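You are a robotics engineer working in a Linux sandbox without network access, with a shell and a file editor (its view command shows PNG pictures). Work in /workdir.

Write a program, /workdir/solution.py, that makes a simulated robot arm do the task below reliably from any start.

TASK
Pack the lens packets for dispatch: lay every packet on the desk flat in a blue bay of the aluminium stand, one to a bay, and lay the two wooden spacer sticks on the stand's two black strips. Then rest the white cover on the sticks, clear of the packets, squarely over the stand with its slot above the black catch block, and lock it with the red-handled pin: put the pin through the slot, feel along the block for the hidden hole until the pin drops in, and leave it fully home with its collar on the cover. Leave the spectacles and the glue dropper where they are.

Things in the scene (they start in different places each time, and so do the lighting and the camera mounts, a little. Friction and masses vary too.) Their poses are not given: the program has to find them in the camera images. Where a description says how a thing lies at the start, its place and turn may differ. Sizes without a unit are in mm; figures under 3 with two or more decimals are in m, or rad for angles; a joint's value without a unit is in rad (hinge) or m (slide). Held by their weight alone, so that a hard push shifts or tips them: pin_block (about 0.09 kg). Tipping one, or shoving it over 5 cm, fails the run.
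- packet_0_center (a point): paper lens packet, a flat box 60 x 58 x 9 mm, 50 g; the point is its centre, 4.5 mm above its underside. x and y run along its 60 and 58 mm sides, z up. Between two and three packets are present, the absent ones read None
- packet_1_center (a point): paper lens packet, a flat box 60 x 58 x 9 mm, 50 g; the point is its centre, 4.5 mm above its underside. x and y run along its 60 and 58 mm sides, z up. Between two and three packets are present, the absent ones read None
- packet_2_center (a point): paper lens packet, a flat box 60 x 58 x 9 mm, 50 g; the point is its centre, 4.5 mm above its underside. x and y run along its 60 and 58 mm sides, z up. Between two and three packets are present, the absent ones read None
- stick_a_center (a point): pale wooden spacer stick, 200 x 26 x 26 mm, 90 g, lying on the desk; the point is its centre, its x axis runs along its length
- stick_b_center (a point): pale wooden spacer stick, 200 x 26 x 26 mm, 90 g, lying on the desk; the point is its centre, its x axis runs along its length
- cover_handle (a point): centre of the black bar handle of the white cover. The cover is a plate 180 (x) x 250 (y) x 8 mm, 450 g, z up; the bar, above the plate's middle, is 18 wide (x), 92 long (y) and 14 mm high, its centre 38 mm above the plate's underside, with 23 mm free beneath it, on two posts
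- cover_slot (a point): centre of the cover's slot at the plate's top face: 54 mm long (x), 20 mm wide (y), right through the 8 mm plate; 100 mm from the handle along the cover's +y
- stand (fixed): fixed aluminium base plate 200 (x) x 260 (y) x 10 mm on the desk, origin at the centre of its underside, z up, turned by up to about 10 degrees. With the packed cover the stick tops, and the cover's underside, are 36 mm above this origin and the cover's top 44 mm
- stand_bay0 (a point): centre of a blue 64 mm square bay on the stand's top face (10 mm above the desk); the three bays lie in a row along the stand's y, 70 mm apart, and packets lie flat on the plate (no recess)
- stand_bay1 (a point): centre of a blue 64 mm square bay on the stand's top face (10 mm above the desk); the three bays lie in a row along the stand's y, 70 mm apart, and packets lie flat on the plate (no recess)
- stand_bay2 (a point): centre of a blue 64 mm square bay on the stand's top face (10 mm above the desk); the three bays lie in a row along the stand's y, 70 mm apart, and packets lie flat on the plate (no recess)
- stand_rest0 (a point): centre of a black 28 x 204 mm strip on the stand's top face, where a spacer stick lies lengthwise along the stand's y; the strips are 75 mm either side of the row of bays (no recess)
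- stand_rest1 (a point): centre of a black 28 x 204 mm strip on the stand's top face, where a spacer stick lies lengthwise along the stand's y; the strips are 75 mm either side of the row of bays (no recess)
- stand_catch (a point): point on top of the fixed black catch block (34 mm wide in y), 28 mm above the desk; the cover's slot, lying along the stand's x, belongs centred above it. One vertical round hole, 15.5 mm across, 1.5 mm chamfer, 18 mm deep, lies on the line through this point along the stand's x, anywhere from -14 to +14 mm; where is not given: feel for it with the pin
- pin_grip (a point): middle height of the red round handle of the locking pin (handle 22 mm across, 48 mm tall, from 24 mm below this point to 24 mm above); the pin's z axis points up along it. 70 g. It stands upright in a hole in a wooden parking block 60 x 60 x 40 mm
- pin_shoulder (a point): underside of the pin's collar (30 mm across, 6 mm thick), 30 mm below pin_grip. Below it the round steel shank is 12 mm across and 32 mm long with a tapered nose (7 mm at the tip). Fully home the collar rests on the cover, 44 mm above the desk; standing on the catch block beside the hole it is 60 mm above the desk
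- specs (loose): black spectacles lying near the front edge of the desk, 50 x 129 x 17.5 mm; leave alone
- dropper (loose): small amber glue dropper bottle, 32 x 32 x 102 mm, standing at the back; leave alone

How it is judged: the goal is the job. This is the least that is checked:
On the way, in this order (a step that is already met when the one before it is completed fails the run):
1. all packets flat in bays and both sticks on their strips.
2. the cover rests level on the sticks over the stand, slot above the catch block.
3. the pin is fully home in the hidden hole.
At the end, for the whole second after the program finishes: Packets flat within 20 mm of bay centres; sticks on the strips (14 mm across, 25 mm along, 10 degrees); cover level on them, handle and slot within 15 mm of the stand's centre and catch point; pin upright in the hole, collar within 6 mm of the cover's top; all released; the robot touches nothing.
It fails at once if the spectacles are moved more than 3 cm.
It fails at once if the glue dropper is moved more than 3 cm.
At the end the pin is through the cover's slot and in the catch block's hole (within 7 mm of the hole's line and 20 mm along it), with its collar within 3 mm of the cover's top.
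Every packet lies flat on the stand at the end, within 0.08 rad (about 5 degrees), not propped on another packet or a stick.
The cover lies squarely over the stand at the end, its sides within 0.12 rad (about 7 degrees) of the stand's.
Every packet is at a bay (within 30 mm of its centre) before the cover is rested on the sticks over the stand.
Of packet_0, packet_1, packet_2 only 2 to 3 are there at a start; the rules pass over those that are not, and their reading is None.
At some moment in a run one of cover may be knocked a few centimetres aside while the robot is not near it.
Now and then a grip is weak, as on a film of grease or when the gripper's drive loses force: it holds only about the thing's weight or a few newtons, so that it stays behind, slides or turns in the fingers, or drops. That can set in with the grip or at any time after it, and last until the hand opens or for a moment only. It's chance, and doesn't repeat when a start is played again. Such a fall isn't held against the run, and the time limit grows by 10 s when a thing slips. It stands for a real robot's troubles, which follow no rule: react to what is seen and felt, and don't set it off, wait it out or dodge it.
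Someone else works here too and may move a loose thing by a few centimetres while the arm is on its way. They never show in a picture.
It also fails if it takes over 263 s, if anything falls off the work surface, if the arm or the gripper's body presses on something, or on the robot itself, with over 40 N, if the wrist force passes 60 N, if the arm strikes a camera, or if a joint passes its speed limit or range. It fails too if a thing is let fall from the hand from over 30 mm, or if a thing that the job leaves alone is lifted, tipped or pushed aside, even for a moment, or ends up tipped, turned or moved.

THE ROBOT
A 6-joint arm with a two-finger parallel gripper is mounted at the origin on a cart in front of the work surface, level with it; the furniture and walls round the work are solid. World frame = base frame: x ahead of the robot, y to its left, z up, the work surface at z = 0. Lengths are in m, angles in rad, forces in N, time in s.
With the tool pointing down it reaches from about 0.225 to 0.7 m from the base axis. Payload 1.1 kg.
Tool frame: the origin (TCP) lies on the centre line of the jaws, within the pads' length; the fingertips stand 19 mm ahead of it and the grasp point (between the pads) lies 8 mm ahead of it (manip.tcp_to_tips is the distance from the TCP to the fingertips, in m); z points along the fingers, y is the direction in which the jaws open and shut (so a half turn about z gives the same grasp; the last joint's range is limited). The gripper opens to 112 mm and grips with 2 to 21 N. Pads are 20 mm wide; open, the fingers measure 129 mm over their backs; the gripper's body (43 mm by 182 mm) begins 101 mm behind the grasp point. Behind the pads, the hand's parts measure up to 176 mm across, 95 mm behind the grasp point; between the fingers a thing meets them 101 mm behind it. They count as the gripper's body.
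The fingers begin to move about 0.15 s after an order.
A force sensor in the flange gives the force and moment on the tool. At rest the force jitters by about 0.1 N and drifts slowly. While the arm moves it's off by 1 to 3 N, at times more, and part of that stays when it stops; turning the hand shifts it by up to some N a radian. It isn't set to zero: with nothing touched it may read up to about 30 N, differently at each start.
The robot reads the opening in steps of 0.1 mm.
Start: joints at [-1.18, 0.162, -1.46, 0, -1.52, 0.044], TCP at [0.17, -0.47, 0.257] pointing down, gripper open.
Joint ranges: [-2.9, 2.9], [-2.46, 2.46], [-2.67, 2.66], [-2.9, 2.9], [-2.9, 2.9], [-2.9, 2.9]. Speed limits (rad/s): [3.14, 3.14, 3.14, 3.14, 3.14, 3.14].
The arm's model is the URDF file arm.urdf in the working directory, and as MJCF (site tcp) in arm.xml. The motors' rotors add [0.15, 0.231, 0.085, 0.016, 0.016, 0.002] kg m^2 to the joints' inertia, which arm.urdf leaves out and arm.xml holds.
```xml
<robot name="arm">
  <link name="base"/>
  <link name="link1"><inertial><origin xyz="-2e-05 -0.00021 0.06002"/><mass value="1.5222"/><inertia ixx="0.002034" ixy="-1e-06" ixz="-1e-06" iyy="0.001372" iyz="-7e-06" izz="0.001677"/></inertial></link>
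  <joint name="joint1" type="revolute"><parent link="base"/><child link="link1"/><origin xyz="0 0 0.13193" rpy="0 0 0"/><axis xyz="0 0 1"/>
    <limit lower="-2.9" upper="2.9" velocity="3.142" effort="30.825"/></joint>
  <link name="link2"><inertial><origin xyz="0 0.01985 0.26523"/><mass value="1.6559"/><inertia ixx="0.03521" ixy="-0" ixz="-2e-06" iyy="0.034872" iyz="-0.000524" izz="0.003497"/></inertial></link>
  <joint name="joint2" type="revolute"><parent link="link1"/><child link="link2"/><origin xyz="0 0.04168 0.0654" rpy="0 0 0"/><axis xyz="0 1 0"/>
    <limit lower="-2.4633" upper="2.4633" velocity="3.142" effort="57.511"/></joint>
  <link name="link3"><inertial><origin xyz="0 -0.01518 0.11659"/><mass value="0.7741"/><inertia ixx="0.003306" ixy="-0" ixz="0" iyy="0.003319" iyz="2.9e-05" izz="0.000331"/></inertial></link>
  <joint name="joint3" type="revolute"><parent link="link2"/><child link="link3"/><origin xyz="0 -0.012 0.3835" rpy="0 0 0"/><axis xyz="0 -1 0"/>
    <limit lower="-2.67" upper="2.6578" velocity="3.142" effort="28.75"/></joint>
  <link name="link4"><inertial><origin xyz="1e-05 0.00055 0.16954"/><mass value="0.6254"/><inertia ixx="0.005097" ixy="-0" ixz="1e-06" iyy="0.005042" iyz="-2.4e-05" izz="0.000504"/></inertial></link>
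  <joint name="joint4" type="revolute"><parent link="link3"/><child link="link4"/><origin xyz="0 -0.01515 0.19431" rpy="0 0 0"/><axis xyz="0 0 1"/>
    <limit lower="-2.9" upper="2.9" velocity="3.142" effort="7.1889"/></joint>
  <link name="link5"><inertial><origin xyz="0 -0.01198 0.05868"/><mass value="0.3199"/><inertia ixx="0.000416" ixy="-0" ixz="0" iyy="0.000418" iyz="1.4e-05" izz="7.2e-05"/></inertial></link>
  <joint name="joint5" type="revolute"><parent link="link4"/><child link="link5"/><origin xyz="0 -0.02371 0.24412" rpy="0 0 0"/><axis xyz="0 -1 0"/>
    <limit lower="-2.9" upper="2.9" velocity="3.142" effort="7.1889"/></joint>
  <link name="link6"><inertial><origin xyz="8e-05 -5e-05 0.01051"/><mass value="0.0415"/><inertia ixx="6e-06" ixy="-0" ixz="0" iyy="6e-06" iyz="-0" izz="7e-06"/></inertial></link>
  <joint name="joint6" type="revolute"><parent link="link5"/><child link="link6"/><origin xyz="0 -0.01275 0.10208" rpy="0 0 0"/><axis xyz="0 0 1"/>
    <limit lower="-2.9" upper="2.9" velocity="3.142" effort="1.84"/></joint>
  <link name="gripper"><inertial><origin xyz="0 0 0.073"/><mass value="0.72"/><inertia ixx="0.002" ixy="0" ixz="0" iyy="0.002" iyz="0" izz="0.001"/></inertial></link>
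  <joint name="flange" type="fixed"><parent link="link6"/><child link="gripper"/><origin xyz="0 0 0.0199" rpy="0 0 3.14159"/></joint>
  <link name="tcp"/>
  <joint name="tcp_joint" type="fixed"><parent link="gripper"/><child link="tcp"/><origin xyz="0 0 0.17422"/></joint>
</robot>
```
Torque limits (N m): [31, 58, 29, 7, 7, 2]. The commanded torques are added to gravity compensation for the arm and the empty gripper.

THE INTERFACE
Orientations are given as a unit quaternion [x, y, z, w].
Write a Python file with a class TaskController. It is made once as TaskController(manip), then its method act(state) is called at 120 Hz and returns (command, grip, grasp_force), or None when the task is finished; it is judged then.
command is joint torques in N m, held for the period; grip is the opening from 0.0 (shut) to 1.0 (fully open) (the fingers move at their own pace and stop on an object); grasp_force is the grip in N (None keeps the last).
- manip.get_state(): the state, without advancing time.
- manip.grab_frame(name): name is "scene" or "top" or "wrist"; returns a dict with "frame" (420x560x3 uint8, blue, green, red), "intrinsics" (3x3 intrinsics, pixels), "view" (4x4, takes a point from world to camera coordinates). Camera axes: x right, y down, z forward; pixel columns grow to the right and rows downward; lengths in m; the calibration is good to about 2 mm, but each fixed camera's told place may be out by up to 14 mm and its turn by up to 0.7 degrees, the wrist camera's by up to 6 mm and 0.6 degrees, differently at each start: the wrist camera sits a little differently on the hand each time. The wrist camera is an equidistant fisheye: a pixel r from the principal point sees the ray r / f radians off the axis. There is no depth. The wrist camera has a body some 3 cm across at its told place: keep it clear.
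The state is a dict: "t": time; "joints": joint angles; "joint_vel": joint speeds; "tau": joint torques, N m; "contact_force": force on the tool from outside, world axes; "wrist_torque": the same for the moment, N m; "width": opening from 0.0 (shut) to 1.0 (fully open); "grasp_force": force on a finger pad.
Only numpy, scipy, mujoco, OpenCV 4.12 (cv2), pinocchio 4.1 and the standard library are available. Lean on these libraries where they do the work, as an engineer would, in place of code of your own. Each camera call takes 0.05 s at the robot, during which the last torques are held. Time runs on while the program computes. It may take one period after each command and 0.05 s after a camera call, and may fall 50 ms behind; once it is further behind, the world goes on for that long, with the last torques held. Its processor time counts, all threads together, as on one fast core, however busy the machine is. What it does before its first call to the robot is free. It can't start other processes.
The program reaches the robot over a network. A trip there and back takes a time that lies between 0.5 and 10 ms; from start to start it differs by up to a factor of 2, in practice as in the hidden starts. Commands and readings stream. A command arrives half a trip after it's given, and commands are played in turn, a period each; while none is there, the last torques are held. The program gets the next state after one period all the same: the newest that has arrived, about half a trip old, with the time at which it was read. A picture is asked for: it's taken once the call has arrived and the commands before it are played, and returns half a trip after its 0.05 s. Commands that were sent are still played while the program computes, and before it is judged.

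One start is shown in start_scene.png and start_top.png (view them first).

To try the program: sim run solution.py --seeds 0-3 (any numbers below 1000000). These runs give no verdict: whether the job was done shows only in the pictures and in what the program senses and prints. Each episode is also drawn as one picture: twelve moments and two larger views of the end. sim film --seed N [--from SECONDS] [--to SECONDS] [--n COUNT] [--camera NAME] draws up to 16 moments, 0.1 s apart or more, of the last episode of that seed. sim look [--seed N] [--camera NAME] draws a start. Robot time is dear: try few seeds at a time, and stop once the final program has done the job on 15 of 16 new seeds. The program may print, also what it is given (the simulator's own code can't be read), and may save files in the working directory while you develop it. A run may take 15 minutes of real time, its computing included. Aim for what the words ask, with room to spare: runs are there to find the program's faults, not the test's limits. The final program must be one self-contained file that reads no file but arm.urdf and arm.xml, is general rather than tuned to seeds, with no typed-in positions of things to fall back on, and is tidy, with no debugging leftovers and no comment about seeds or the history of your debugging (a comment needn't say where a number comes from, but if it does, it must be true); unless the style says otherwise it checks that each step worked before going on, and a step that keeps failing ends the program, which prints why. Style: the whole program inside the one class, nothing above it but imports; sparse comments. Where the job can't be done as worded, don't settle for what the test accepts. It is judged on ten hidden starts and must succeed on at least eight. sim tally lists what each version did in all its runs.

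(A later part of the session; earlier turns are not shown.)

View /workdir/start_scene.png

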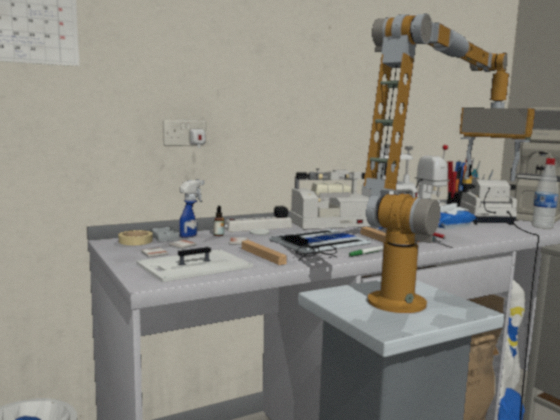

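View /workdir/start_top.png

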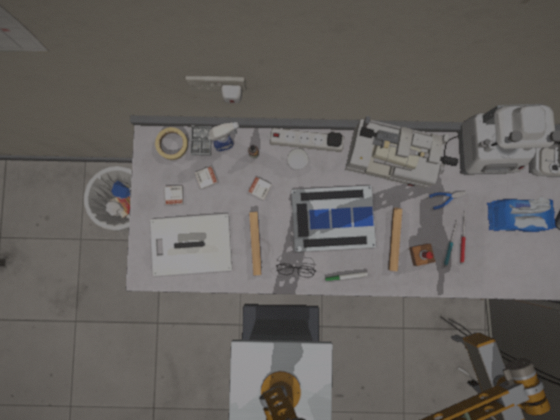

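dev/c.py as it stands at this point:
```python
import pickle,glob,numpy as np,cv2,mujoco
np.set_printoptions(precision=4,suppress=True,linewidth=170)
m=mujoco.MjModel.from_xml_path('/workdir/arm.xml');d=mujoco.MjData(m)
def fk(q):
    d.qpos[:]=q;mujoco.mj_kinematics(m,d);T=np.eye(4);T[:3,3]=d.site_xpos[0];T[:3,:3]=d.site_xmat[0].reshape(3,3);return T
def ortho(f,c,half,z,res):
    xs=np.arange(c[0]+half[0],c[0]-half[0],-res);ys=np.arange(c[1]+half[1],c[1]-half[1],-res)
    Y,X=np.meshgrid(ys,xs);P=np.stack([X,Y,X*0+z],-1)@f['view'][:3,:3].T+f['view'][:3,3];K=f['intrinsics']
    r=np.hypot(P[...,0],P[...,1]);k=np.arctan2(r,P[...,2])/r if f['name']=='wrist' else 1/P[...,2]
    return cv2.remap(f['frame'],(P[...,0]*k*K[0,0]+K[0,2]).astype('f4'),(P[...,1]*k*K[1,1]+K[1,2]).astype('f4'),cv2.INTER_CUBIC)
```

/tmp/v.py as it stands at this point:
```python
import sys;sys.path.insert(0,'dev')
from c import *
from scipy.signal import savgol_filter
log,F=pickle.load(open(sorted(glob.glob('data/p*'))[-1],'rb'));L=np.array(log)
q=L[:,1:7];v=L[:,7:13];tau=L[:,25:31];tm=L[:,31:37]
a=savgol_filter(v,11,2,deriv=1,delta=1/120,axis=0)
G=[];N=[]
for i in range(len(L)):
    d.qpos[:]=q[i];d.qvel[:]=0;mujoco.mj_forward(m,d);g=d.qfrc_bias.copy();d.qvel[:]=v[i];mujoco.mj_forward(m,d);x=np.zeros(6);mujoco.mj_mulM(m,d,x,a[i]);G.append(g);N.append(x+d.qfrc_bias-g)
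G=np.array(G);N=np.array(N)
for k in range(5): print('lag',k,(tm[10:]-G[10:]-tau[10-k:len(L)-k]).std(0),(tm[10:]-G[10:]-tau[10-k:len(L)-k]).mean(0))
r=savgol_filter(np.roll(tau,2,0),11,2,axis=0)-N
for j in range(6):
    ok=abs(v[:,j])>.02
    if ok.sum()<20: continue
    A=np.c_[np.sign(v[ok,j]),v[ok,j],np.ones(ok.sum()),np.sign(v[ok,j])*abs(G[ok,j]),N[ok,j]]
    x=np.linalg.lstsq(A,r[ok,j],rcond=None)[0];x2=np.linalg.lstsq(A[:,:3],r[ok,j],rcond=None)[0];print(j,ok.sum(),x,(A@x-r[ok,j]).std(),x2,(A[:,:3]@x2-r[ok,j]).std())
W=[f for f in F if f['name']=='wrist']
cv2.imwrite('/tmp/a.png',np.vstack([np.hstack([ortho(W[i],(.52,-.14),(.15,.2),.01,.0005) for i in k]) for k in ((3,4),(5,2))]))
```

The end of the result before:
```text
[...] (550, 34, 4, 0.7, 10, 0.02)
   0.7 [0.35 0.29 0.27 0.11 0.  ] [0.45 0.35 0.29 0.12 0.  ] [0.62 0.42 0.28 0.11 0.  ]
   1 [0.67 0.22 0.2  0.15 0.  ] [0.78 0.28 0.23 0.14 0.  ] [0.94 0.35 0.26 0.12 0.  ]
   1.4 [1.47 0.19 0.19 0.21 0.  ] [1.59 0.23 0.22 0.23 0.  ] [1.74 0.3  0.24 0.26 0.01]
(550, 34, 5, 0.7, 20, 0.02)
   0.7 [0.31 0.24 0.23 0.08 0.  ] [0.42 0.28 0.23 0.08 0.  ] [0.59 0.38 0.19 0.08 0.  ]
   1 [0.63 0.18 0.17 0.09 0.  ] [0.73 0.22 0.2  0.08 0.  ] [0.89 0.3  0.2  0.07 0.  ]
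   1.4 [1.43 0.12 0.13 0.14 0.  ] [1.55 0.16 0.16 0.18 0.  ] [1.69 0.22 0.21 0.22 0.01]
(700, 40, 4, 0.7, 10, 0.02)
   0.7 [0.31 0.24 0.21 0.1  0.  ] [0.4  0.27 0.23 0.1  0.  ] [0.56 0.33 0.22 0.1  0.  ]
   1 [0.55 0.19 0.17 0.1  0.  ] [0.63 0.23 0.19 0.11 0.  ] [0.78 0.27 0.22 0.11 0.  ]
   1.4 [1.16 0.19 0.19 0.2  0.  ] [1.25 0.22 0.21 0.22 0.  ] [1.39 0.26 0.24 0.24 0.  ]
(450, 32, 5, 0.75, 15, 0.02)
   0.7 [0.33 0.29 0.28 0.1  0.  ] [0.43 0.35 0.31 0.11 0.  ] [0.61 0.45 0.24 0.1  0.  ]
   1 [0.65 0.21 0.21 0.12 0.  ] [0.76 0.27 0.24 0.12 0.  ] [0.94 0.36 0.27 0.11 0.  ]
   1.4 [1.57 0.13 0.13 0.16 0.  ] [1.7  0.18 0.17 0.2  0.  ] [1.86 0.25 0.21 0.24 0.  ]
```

```bash
cd /workdir; cat > dev/motion.txt <<'EOF'
    # ---------------------------------------------------------------- servo
    # A hand pose is [x, y, z, yaw, pitch]: the point between the fingertips, the heading of the
    # camera's side of the hand, and the lean about the jaw axis.

    def act(self, state):
        self.state = state
        self.force += 0.35 * (np.asarray(state["contact_force"]) - self.force)
        try:
            next(self.program)
        except StopIteration:
            return None
        return self.torques(), float(np.clip(self.opening / self.MAX_OPENING, 0, 1)), self.squeeze

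    def kinematics(self, q):
        self.data.qpos[:] = q
        mujoco.mj_kinematics(self.model, self.data)
        mujoco.mj_comPos(self.model, self.data)
        hand, jac = np.eye(4), np.zeros((6, 6))
        hand[:3, :3] = self.data.site_xmat[0].reshape(3, 3)
        hand[:3, 3] = self.data.site_xpos[0] + self.tips * hand[:3, 2]
        mujoco.mj_jac(self.model, self.data, jac[:3], jac[3:], hand[:3, 3].copy(), self.model.site_bodyid[0])
        return hand, jac

    def hand(self):
        return self.kinematics(self.state["joints"])[0]

    @staticmethod
    def frame(x, y, z, yaw=0.0, pitch=0.0, roll=0.0):
        frame = np.eye(4)
        frame[:3, :3] = cv2.Rodrigues(np.array([0, 0, float(yaw)]))[0] @ cv2.Rodrigues(np.array([roll, pitch, 0.0]))[0]
        frame[:3, 3] = x, y, z
        return frame

    def hand_frame(self, pose):
        return self.frame(*pose) @ np.diag([1.0, -1, -1, 1])

    def solve(self, pose, q, steps=2):
        goal = self.hand_frame(pose)
        for _ in range(steps):
            hand, jac = self.kinematics(q)
            error = np.r_[goal[:3, 3] - hand[:3, 3], Rotation.from_matrix(goal[:3, :3] @ hand[:3, :3].T).as_rotvec()]
            q = q + np.clip(jac.T @ np.linalg.solve(jac @ jac.T + 1e-6 * np.eye(6), error), -0.4, 0.4)
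        return q

    def torques(self):
        q, v = np.asarray(self.state["joints"]), np.asarray(self.state["joint_vel"])
        q_ref = self.solve(self.pose, self.q_ref)
        v_ref = (q_ref - self.q_ref) / self.DT
        a_ref = np.clip((v_ref - self.v_ref) / self.DT, -12, 12)
        self.q_ref, self.v_ref = q_ref, v_ref
        load = self.kinematics(q)[1][2] * self.payload * 9.81
        if self.coasting:
            return load
        self.data.qvel[:] = v_ref
        mujoco.mj_forward(self.model, self.data)
        error = q_ref - q
        spring, inertial = np.zeros(6), np.zeros(6)
        mujoco.mj_mulM(self.model, self.data, spring, 450 * error)
        mujoco.mj_mulM(self.model, self.data, inertial, a_ref + 32 * (v_ref - v))
        spring += self.WRIST_STIFFNESS * error
        self.integral = np.clip(self.integral + 5 * self.DT * spring, -self.COULOMB, self.COULOMB)
        friction = self.VISCOUS * v_ref + 0.75 * self.COULOMB * np.tanh((v_ref + 15 * error) / 0.02)
        torque = inertial + spring + self.integral + friction + load + self.data.qfrc_bias
        return np.clip(torque, -self.TORQUE_LIMIT, self.TORQUE_LIMIT)

    # ---------------------------------------------------------------- motion

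    def wait(self, seconds):
        for _ in range(round(seconds / self.DT)):
            yield

    def at(self, z):
        return np.r_[self.pose[:2], z, self.pose[3:]]

    def move(self, *poses, pace=1.0, stop=None):
        """Runs through the poses with rounded corners; brakes early, returning False, if stop() turns true."""
        points = np.array([self.pose, *poses], float)
        legs = np.diff(points, axis=0)
        length = np.linalg.norm(legs[:, :3], axis=1)
        twist = np.abs(np.diff(np.arctan2(points[:, 1], points[:, 0]) - points[:, 3])) + 2 * np.abs(legs[:, 4])
        span = np.max([length / 0.27, np.sqrt(length / 0.25), twist / 1.15, np.sqrt(twist / 1.5)], axis=0) / pace + 0.05
        begin = np.r_[0, np.cumsum(span[:-1] - 0.35 * np.minimum(span[:-1], span[1:]))]
        clock, rate, stopped = 0.0, 1.0, False
        while clock < begin[-1] + span[-1] and rate > 0:
            stopped = stopped or (stop is not None and stop())
            rate -= stopped * self.DT / 0.25
            clock += rate * self.DT
            u = np.clip((clock - begin) / span, 0, 1)
            self.pose = points[0] + (u ** 3 * (10 - 15 * u + 6 * u * u)) @ legs
            yield
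        return not stopped
EOF
cat > dev/probe2.py <<EOF
import numpy as np, mujoco, cv2, pickle, time
from scipy.spatial.transform import Rotation
class TaskController:
    DT=1/120; MAX_OPENING=.112
    COULOMB=np.array([.57,2.1,1.25,.18,.135,.036]);VISCOUS=np.array([.9,1.3,.72,.6,.6,.18])
    WRIST_STIFFNESS=np.array([0,0,0,10,10,3.]);TORQUE_LIMIT=np.array([31,58,29,7,7,1.8])
    def __init__(self,manip):
        self.model=mujoco.MjModel.from_xml_path('arm.xml'); self.model.opt.gravity[:]=0
        self.data=mujoco.MjData(self.model); self.manip=manip; self.tips=manip.tcp_to_tips
        self.state=manip.get_state(); self.q_ref=np.array(self.state['joints']); self.v_ref=np.zeros(6); self.integral=np.zeros(6)
        self.force=np.zeros(3);self.opening=0;self.squeeze=5;self.payload=0;self.coasting=False
        h=self.hand(); self.pose=np.r_[h[:3,3],np.arctan2(h[1,0],h[0,0]),0]; self.q_ref=self.solve(self.pose,self.q_ref,5)
        self.frames=[];self.log=[];self.program=self.logged()
    def logged(self):
        for _ in self.run():
            s=self.state;self.log.append(np.r_[s['t'],s['joints'],s['joint_vel'],self.q_ref,self.v_ref,s['contact_force'],self.integral]);yield
        pickle.dump((self.log,self.frames),open(f'data/s{time.time():.2f}.pkl','wb'))
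    def snap(self,n='wrist'):
        yield from self.wait(.15)
        self.coasting=True
        yield from self.wait(.03)
        f=dict(self.manip.grab_frame(n)); f['name']=n; f['q']=np.array(self.state['joints']); f['w']=self.state['width']; self.frames.append(f)
        self.coasting=False
    def run(self):
        yield from self.snap('top')
        yield from self.snap('scene')
        for p in [(.53,-.28,.25,0,0),(.54,0,.25,0,0),(.53,.28,.25,0,0)]:
            yield from self.move(p); yield from self.snap()
        self.opening=.112
        for p in [(.52,-.14,.125,1.57,0),(.52,-.14,.06,1.57,0),(.49,-.14,.08,0,0),(.52,-.12,.125,-1.57,0),(.52,-.12,.06,-1.57,0)]:
            yield from self.move(p); yield from self.snap()
        self.opening=.04
        yield from self.move(self.at(.14),(.43,-.38,.14,-1.57,0)); yield from self.snap()
        yield from self.move((.56,.25,.14,0,0)); yield from self.snap()
        yield from self.move((.34,.30,.12,1.57,0)); yield from self.snap()
$(cat dev/motion.txt)
EOF
sim run dev/probe2.py --seeds 4; sim run dev/probe2.py --seeds 1;  sim run dev/probe2.py --seeds 8
cat > /tmp/v.py <<'EOF'
import sys;sys.path.insert(0,'dev')
from c import *
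rows=[]
for n in sorted(glob.glob('data/s*')):
    log,F=pickle.load(open(n,'rb'));L=np.array(log)
    e=np.array([np.linalg.norm((fk(r[13:19])-fk(r[1:7]))[:3,3]) for r in L])*1e3
    print(e.max(),np.median(e),e[np.where(np.diff(L[:,0])>.04)[0]].round(2),abs(L[:,13:19]-L[:,1:7]).max(0),abs(L[:,7:13]).max(0))
    W=[f['frame'] for f in F if f['name']=='wrist']
    rows+=[np.hstack(W[:3]),np.hstack(W[-3:])]
cv2.imwrite('/tmp/a.png',np.vstack(rows[:4]));cv2.imwrite('/tmp/b.png',np.vstack(rows[4:]+[np.hstack(W[3:6])]))
EOF
python /tmp/v.py
```

View /tmp/a.png

View /tmp/b.png

```text
seed 4: ran (19.31 s)
  peaks (forces smoothed over 0.04 s; joint_speed as a share of its limit): {'wrist_N': 1.58, 'joint_speed': 0.7}
seed 4 drawn, picture: /workdir/pics/film_2_4.png
1 run
seed 1: ran (19.84 s, 0.53 s of it while the program computed)
  peaks (forces smoothed over 0.04 s; joint_speed as a share of its limit): {'wrist_N': 1.6, 'joint_speed': 0.7}
seed 1 drawn, picture: /workdir/pics/film_3_1.png
1 run
seed 8: ran (19.32 s)
  peaks (forces smoothed over 0.04 s; joint_speed as a share of its limit): {'wrist_N': 1.58, 'joint_speed': 0.7}; upsets: ['packet_0 was moved 16 mm at 15.4 s']
seed 8 drawn, picture: /workdir/pics/film_4_8.png
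1 run
6.695592506986117 1.6480186945121866 [0.42 0.59 0.87 1.02 1.23 0.51 2.19 0.6  2.38 1.82 1.22 0.48] [0.0112 0.0068 0.0094 0.003  0.0085 0.0314] [0.9766 0.6432 0.9017 0.0383 0.5564 1.8174]
6.717373407484715 1.5638219997251772 [0.44 0.56 0.8  0.95 1.16 0.34 0.94 1.61 2.22 1.9  1.26 0.36] [0.0112 0.0068 0.0094 0.0029 0.0087 0.0318] [0.9764 0.6448 0.9031 0.0515 0.5071 1.8187]
6.676823966200539 1.6412681589779852 [0.44 0.61 0.71 1.05 1.06 0.21 0.82 0.54 2.33 1.37 1.15 0.44] [0.0112 0.0068 0.0094 0.003  0.01   0.031 ] [0.9786 0.6434 0.9047 0.0401 0.5193 1.8173]
```

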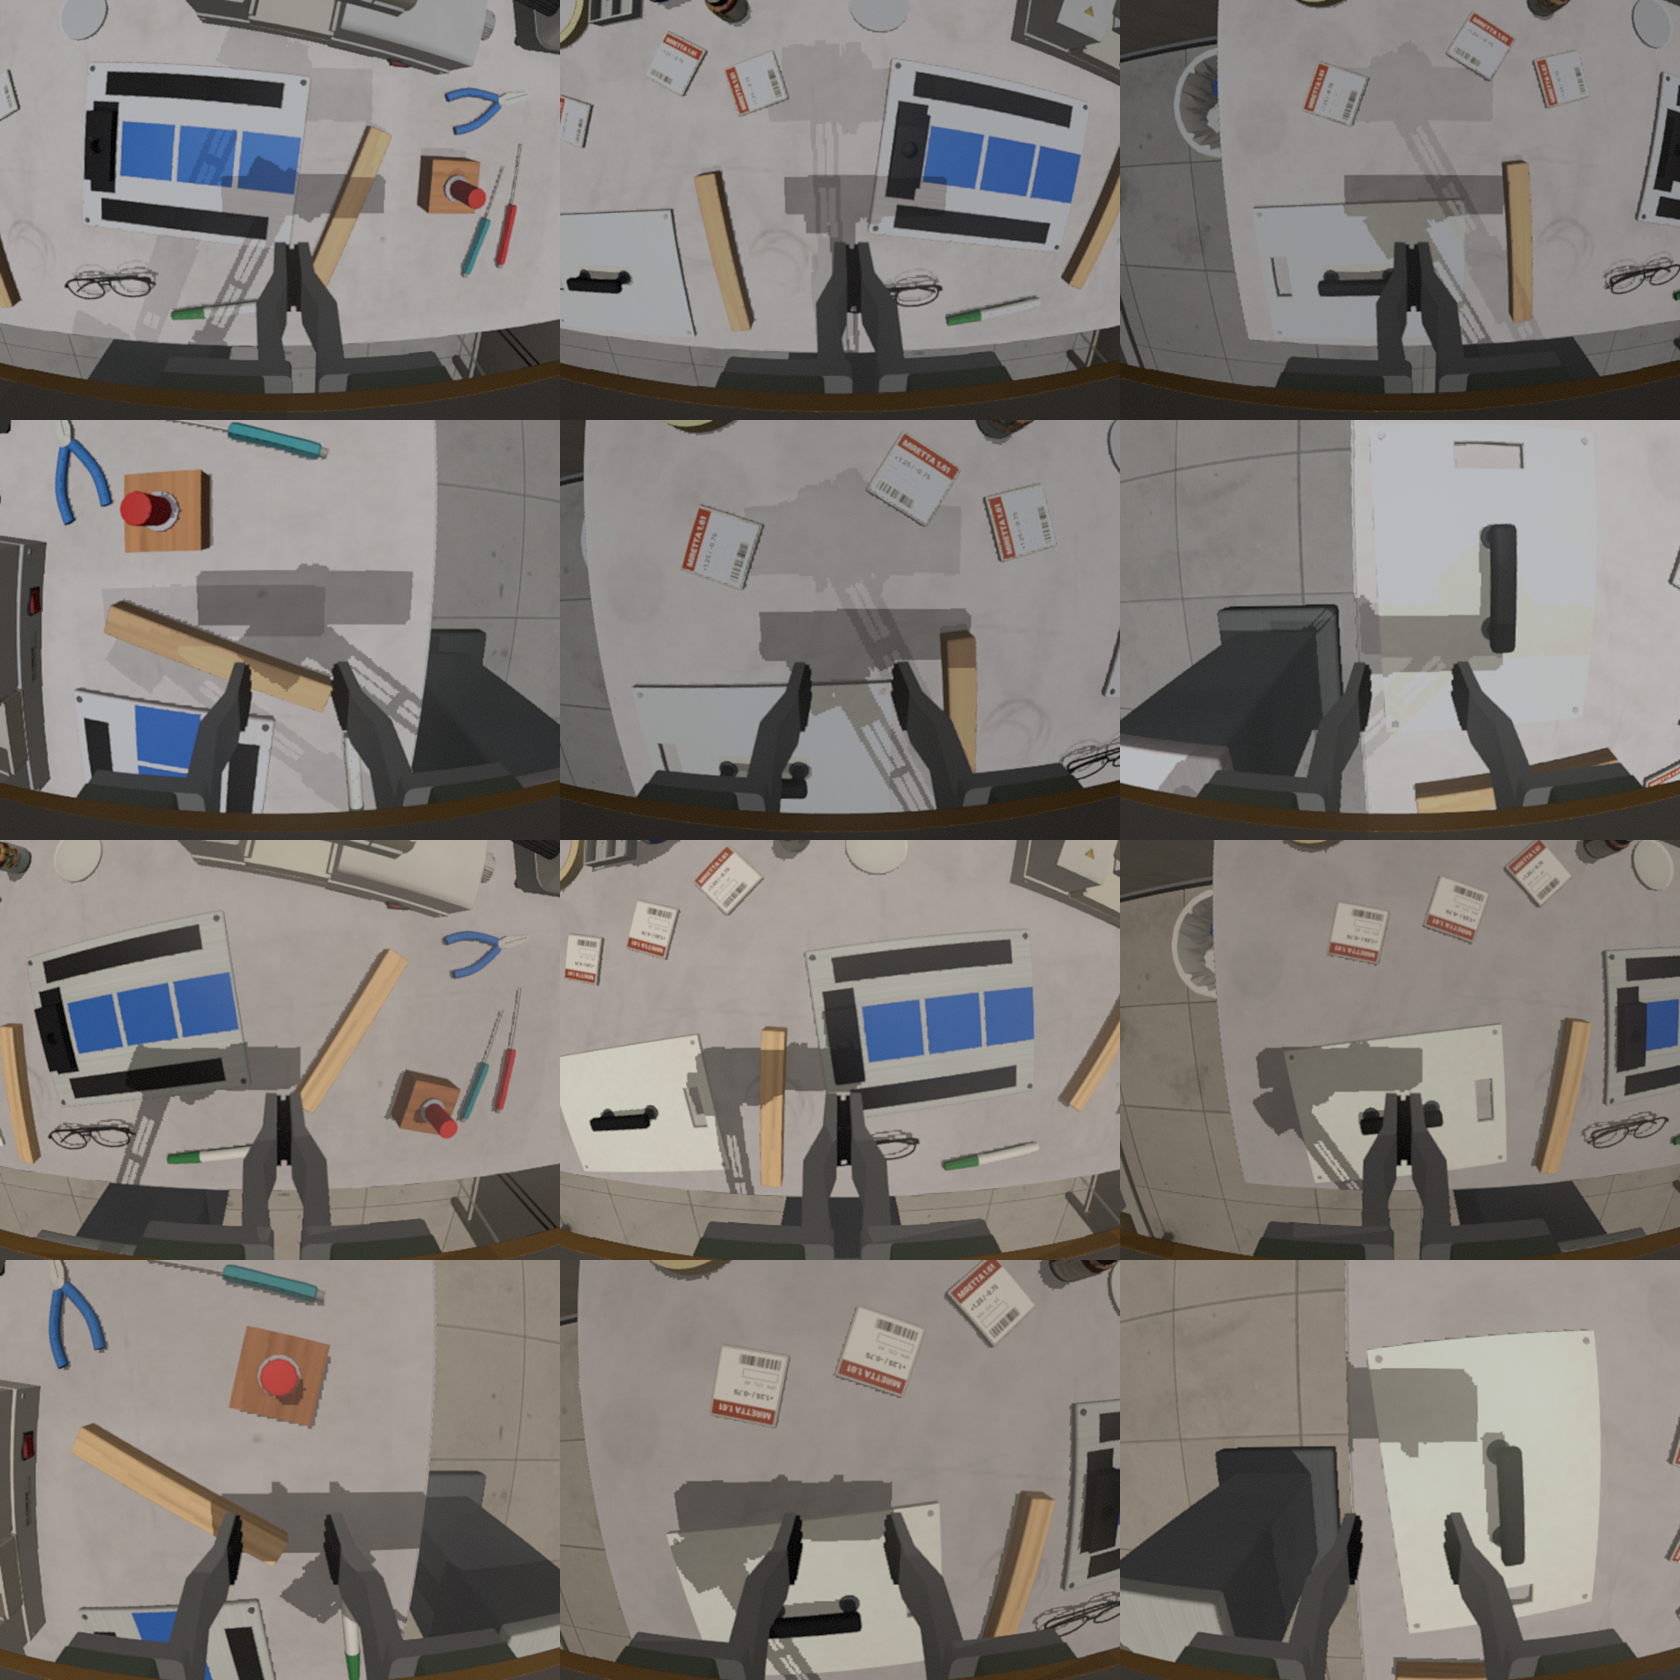

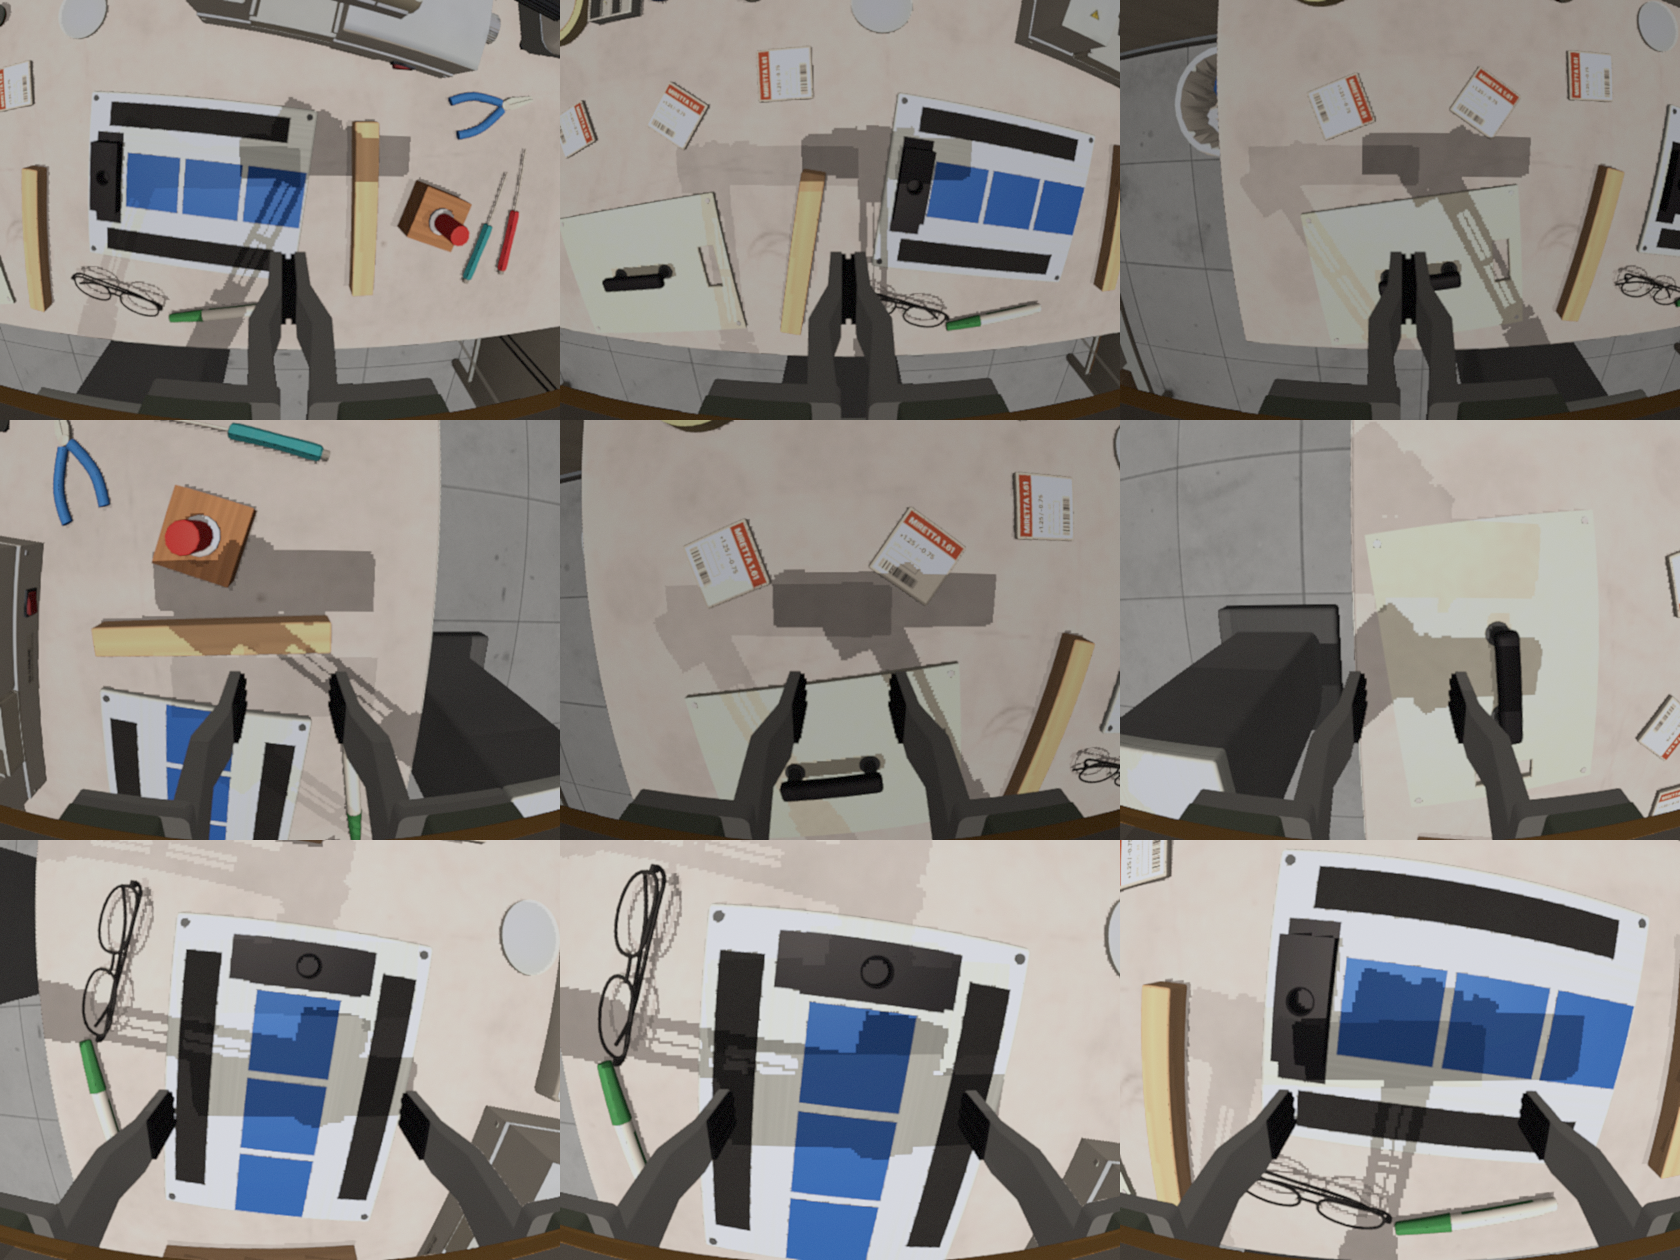

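```bash
cd /workdir; cat > /tmp/v.py <<'EOF'
import sys;sys.path.insert(0,'dev')
from c import *
rows=[]
for n in sorted(glob.glob('data/s*')):
    log,F=pickle.load(open(n,'rb'))
    W=[f['frame'] for f in F if f['name']=='wrist']
    for k in (0,9):
        I=cv2.GaussianBlur(W[k].astype('f4'),(0,0),.7);ref=np.median(I[:300].reshape(-1,3),0);print(ref)
        b,g,r=cv2.split(I/ref)
        s=(r-b)/(r+.1);h=(g-b)/np.maximum(r-b,.05)
        H=cv2.applyColorMap(np.clip((h+.2)*200,0,255).astype('u1'),cv2.COLORMAP_TURBO);H[s<.15]=0
        rows.append(np.hstack([W[k],cv2.applyColorMap(np.clip(s*255,0,255).astype('u1'),cv2.COLORMAP_TURBO),H])[:330])
bar=cv2.applyColorMap(np.tile(np.linspace(0,255,1680).astype('u1'),(20,1)),cv2.COLORMAP_TURBO)
cv2.imwrite('/tmp/a.png',np.vstack(rows+[bar]))
o=[]
for n in sorted(glob.glob('data/s*')):
    log,F=pickle.load(open(n,'rb'));o.append(ortho(F[-2],(.61,.25),(.09,.19),.009,.00025))
cv2.imwrite('/tmp/b.png',np.vstack(o[:2]))
L=np.array(log);i=np.where(np.diff(L[:,0])>.04)[0]
for j in i[[6,8]]: print(((L[:,13:19]-L[:,1:7])[j-80:j+2:6]*1e3).round(1))
EOF
python /tmp/v.py
```

View /tmp/a.png

View /tmp/b.png

```text
[159.9842 160.5867 165.5323]
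[141.1678 142.7956 147.3479]
[147.6218 153.6292 161.9587]
[132.4931 138.6634 146.5009]
[163.336  170.5607 181.174 ]
[142.017  149.9838 159.4377]
[[-0.6 -0.3 -1.2  0.4  2.3 -2.3]
 [-0.7 -2.3 -3.3  0.4  5.  -1.6]
 [-0.9 -3.5 -3.   0.4  2.9 -1.2]
 [-0.9 -4.  -1.6  0.3 -1.8 -1.2]
 [-1.  -3.9 -0.2  0.3 -4.7 -1.1]
 [-0.9 -3.4  0.7  0.3 -4.4 -1.1]
 [-0.5 -2.7  1.   0.2 -3.1 -1.2]
 [ 0.3 -1.7  0.7  0.3 -1.3 -1.1]
 [ 1.1 -0.7  0.1  0.3  0.6 -1.1]
 [ 2.   0.3 -0.7  0.3  1.8 -1.1]
 [ 2.9  0.6 -0.9  0.3  1.7 -0.5]
 [ 3.4  0.4 -0.8  0.5  1.  -0.7]
 [ 1.7  0.5 -0.9  0.4  0.9 -1. ]
 [-0.1  0.5 -0.8  0.3  0.5 -0.4]]
[[ -2.7   0.2  -0.9   0.1   0.4 -22.8]
 [ -4.4   0.2  -0.8  -0.8  -0.5 -19.8]
 [ -0.9   0.3  -0.6  -0.3  -2.3 -16.2]
 [  2.7   0.3  -0.5  -0.2  -1.5 -13.1]
 [  3.5   0.3  -0.3  -0.    0.7  -9.7]
 [  1.    0.6   0.1  -0.3   1.6  -5.5]
 [ -1.8   0.6   0.5  -0.2   1.1  -1.4]
 [ -4.4   0.8   0.8  -0.7  -0.3   2.4]
 [ -2.4   0.8   1.1  -0.3  -2.3   5.4]
 [  0.7   0.9   1.3  -0.2  -1.6   6.4]
 [  3.3   0.9   1.3   0.3  -0.6   6.2]
 [  1.5   0.9   1.3  -0.1   0.5   4.9]
 [ -1.3   0.9   1.4  -0.2   1.1   3.9]
 [ -3.7   0.9   1.3  -0.4   1.1   3.2]]
```

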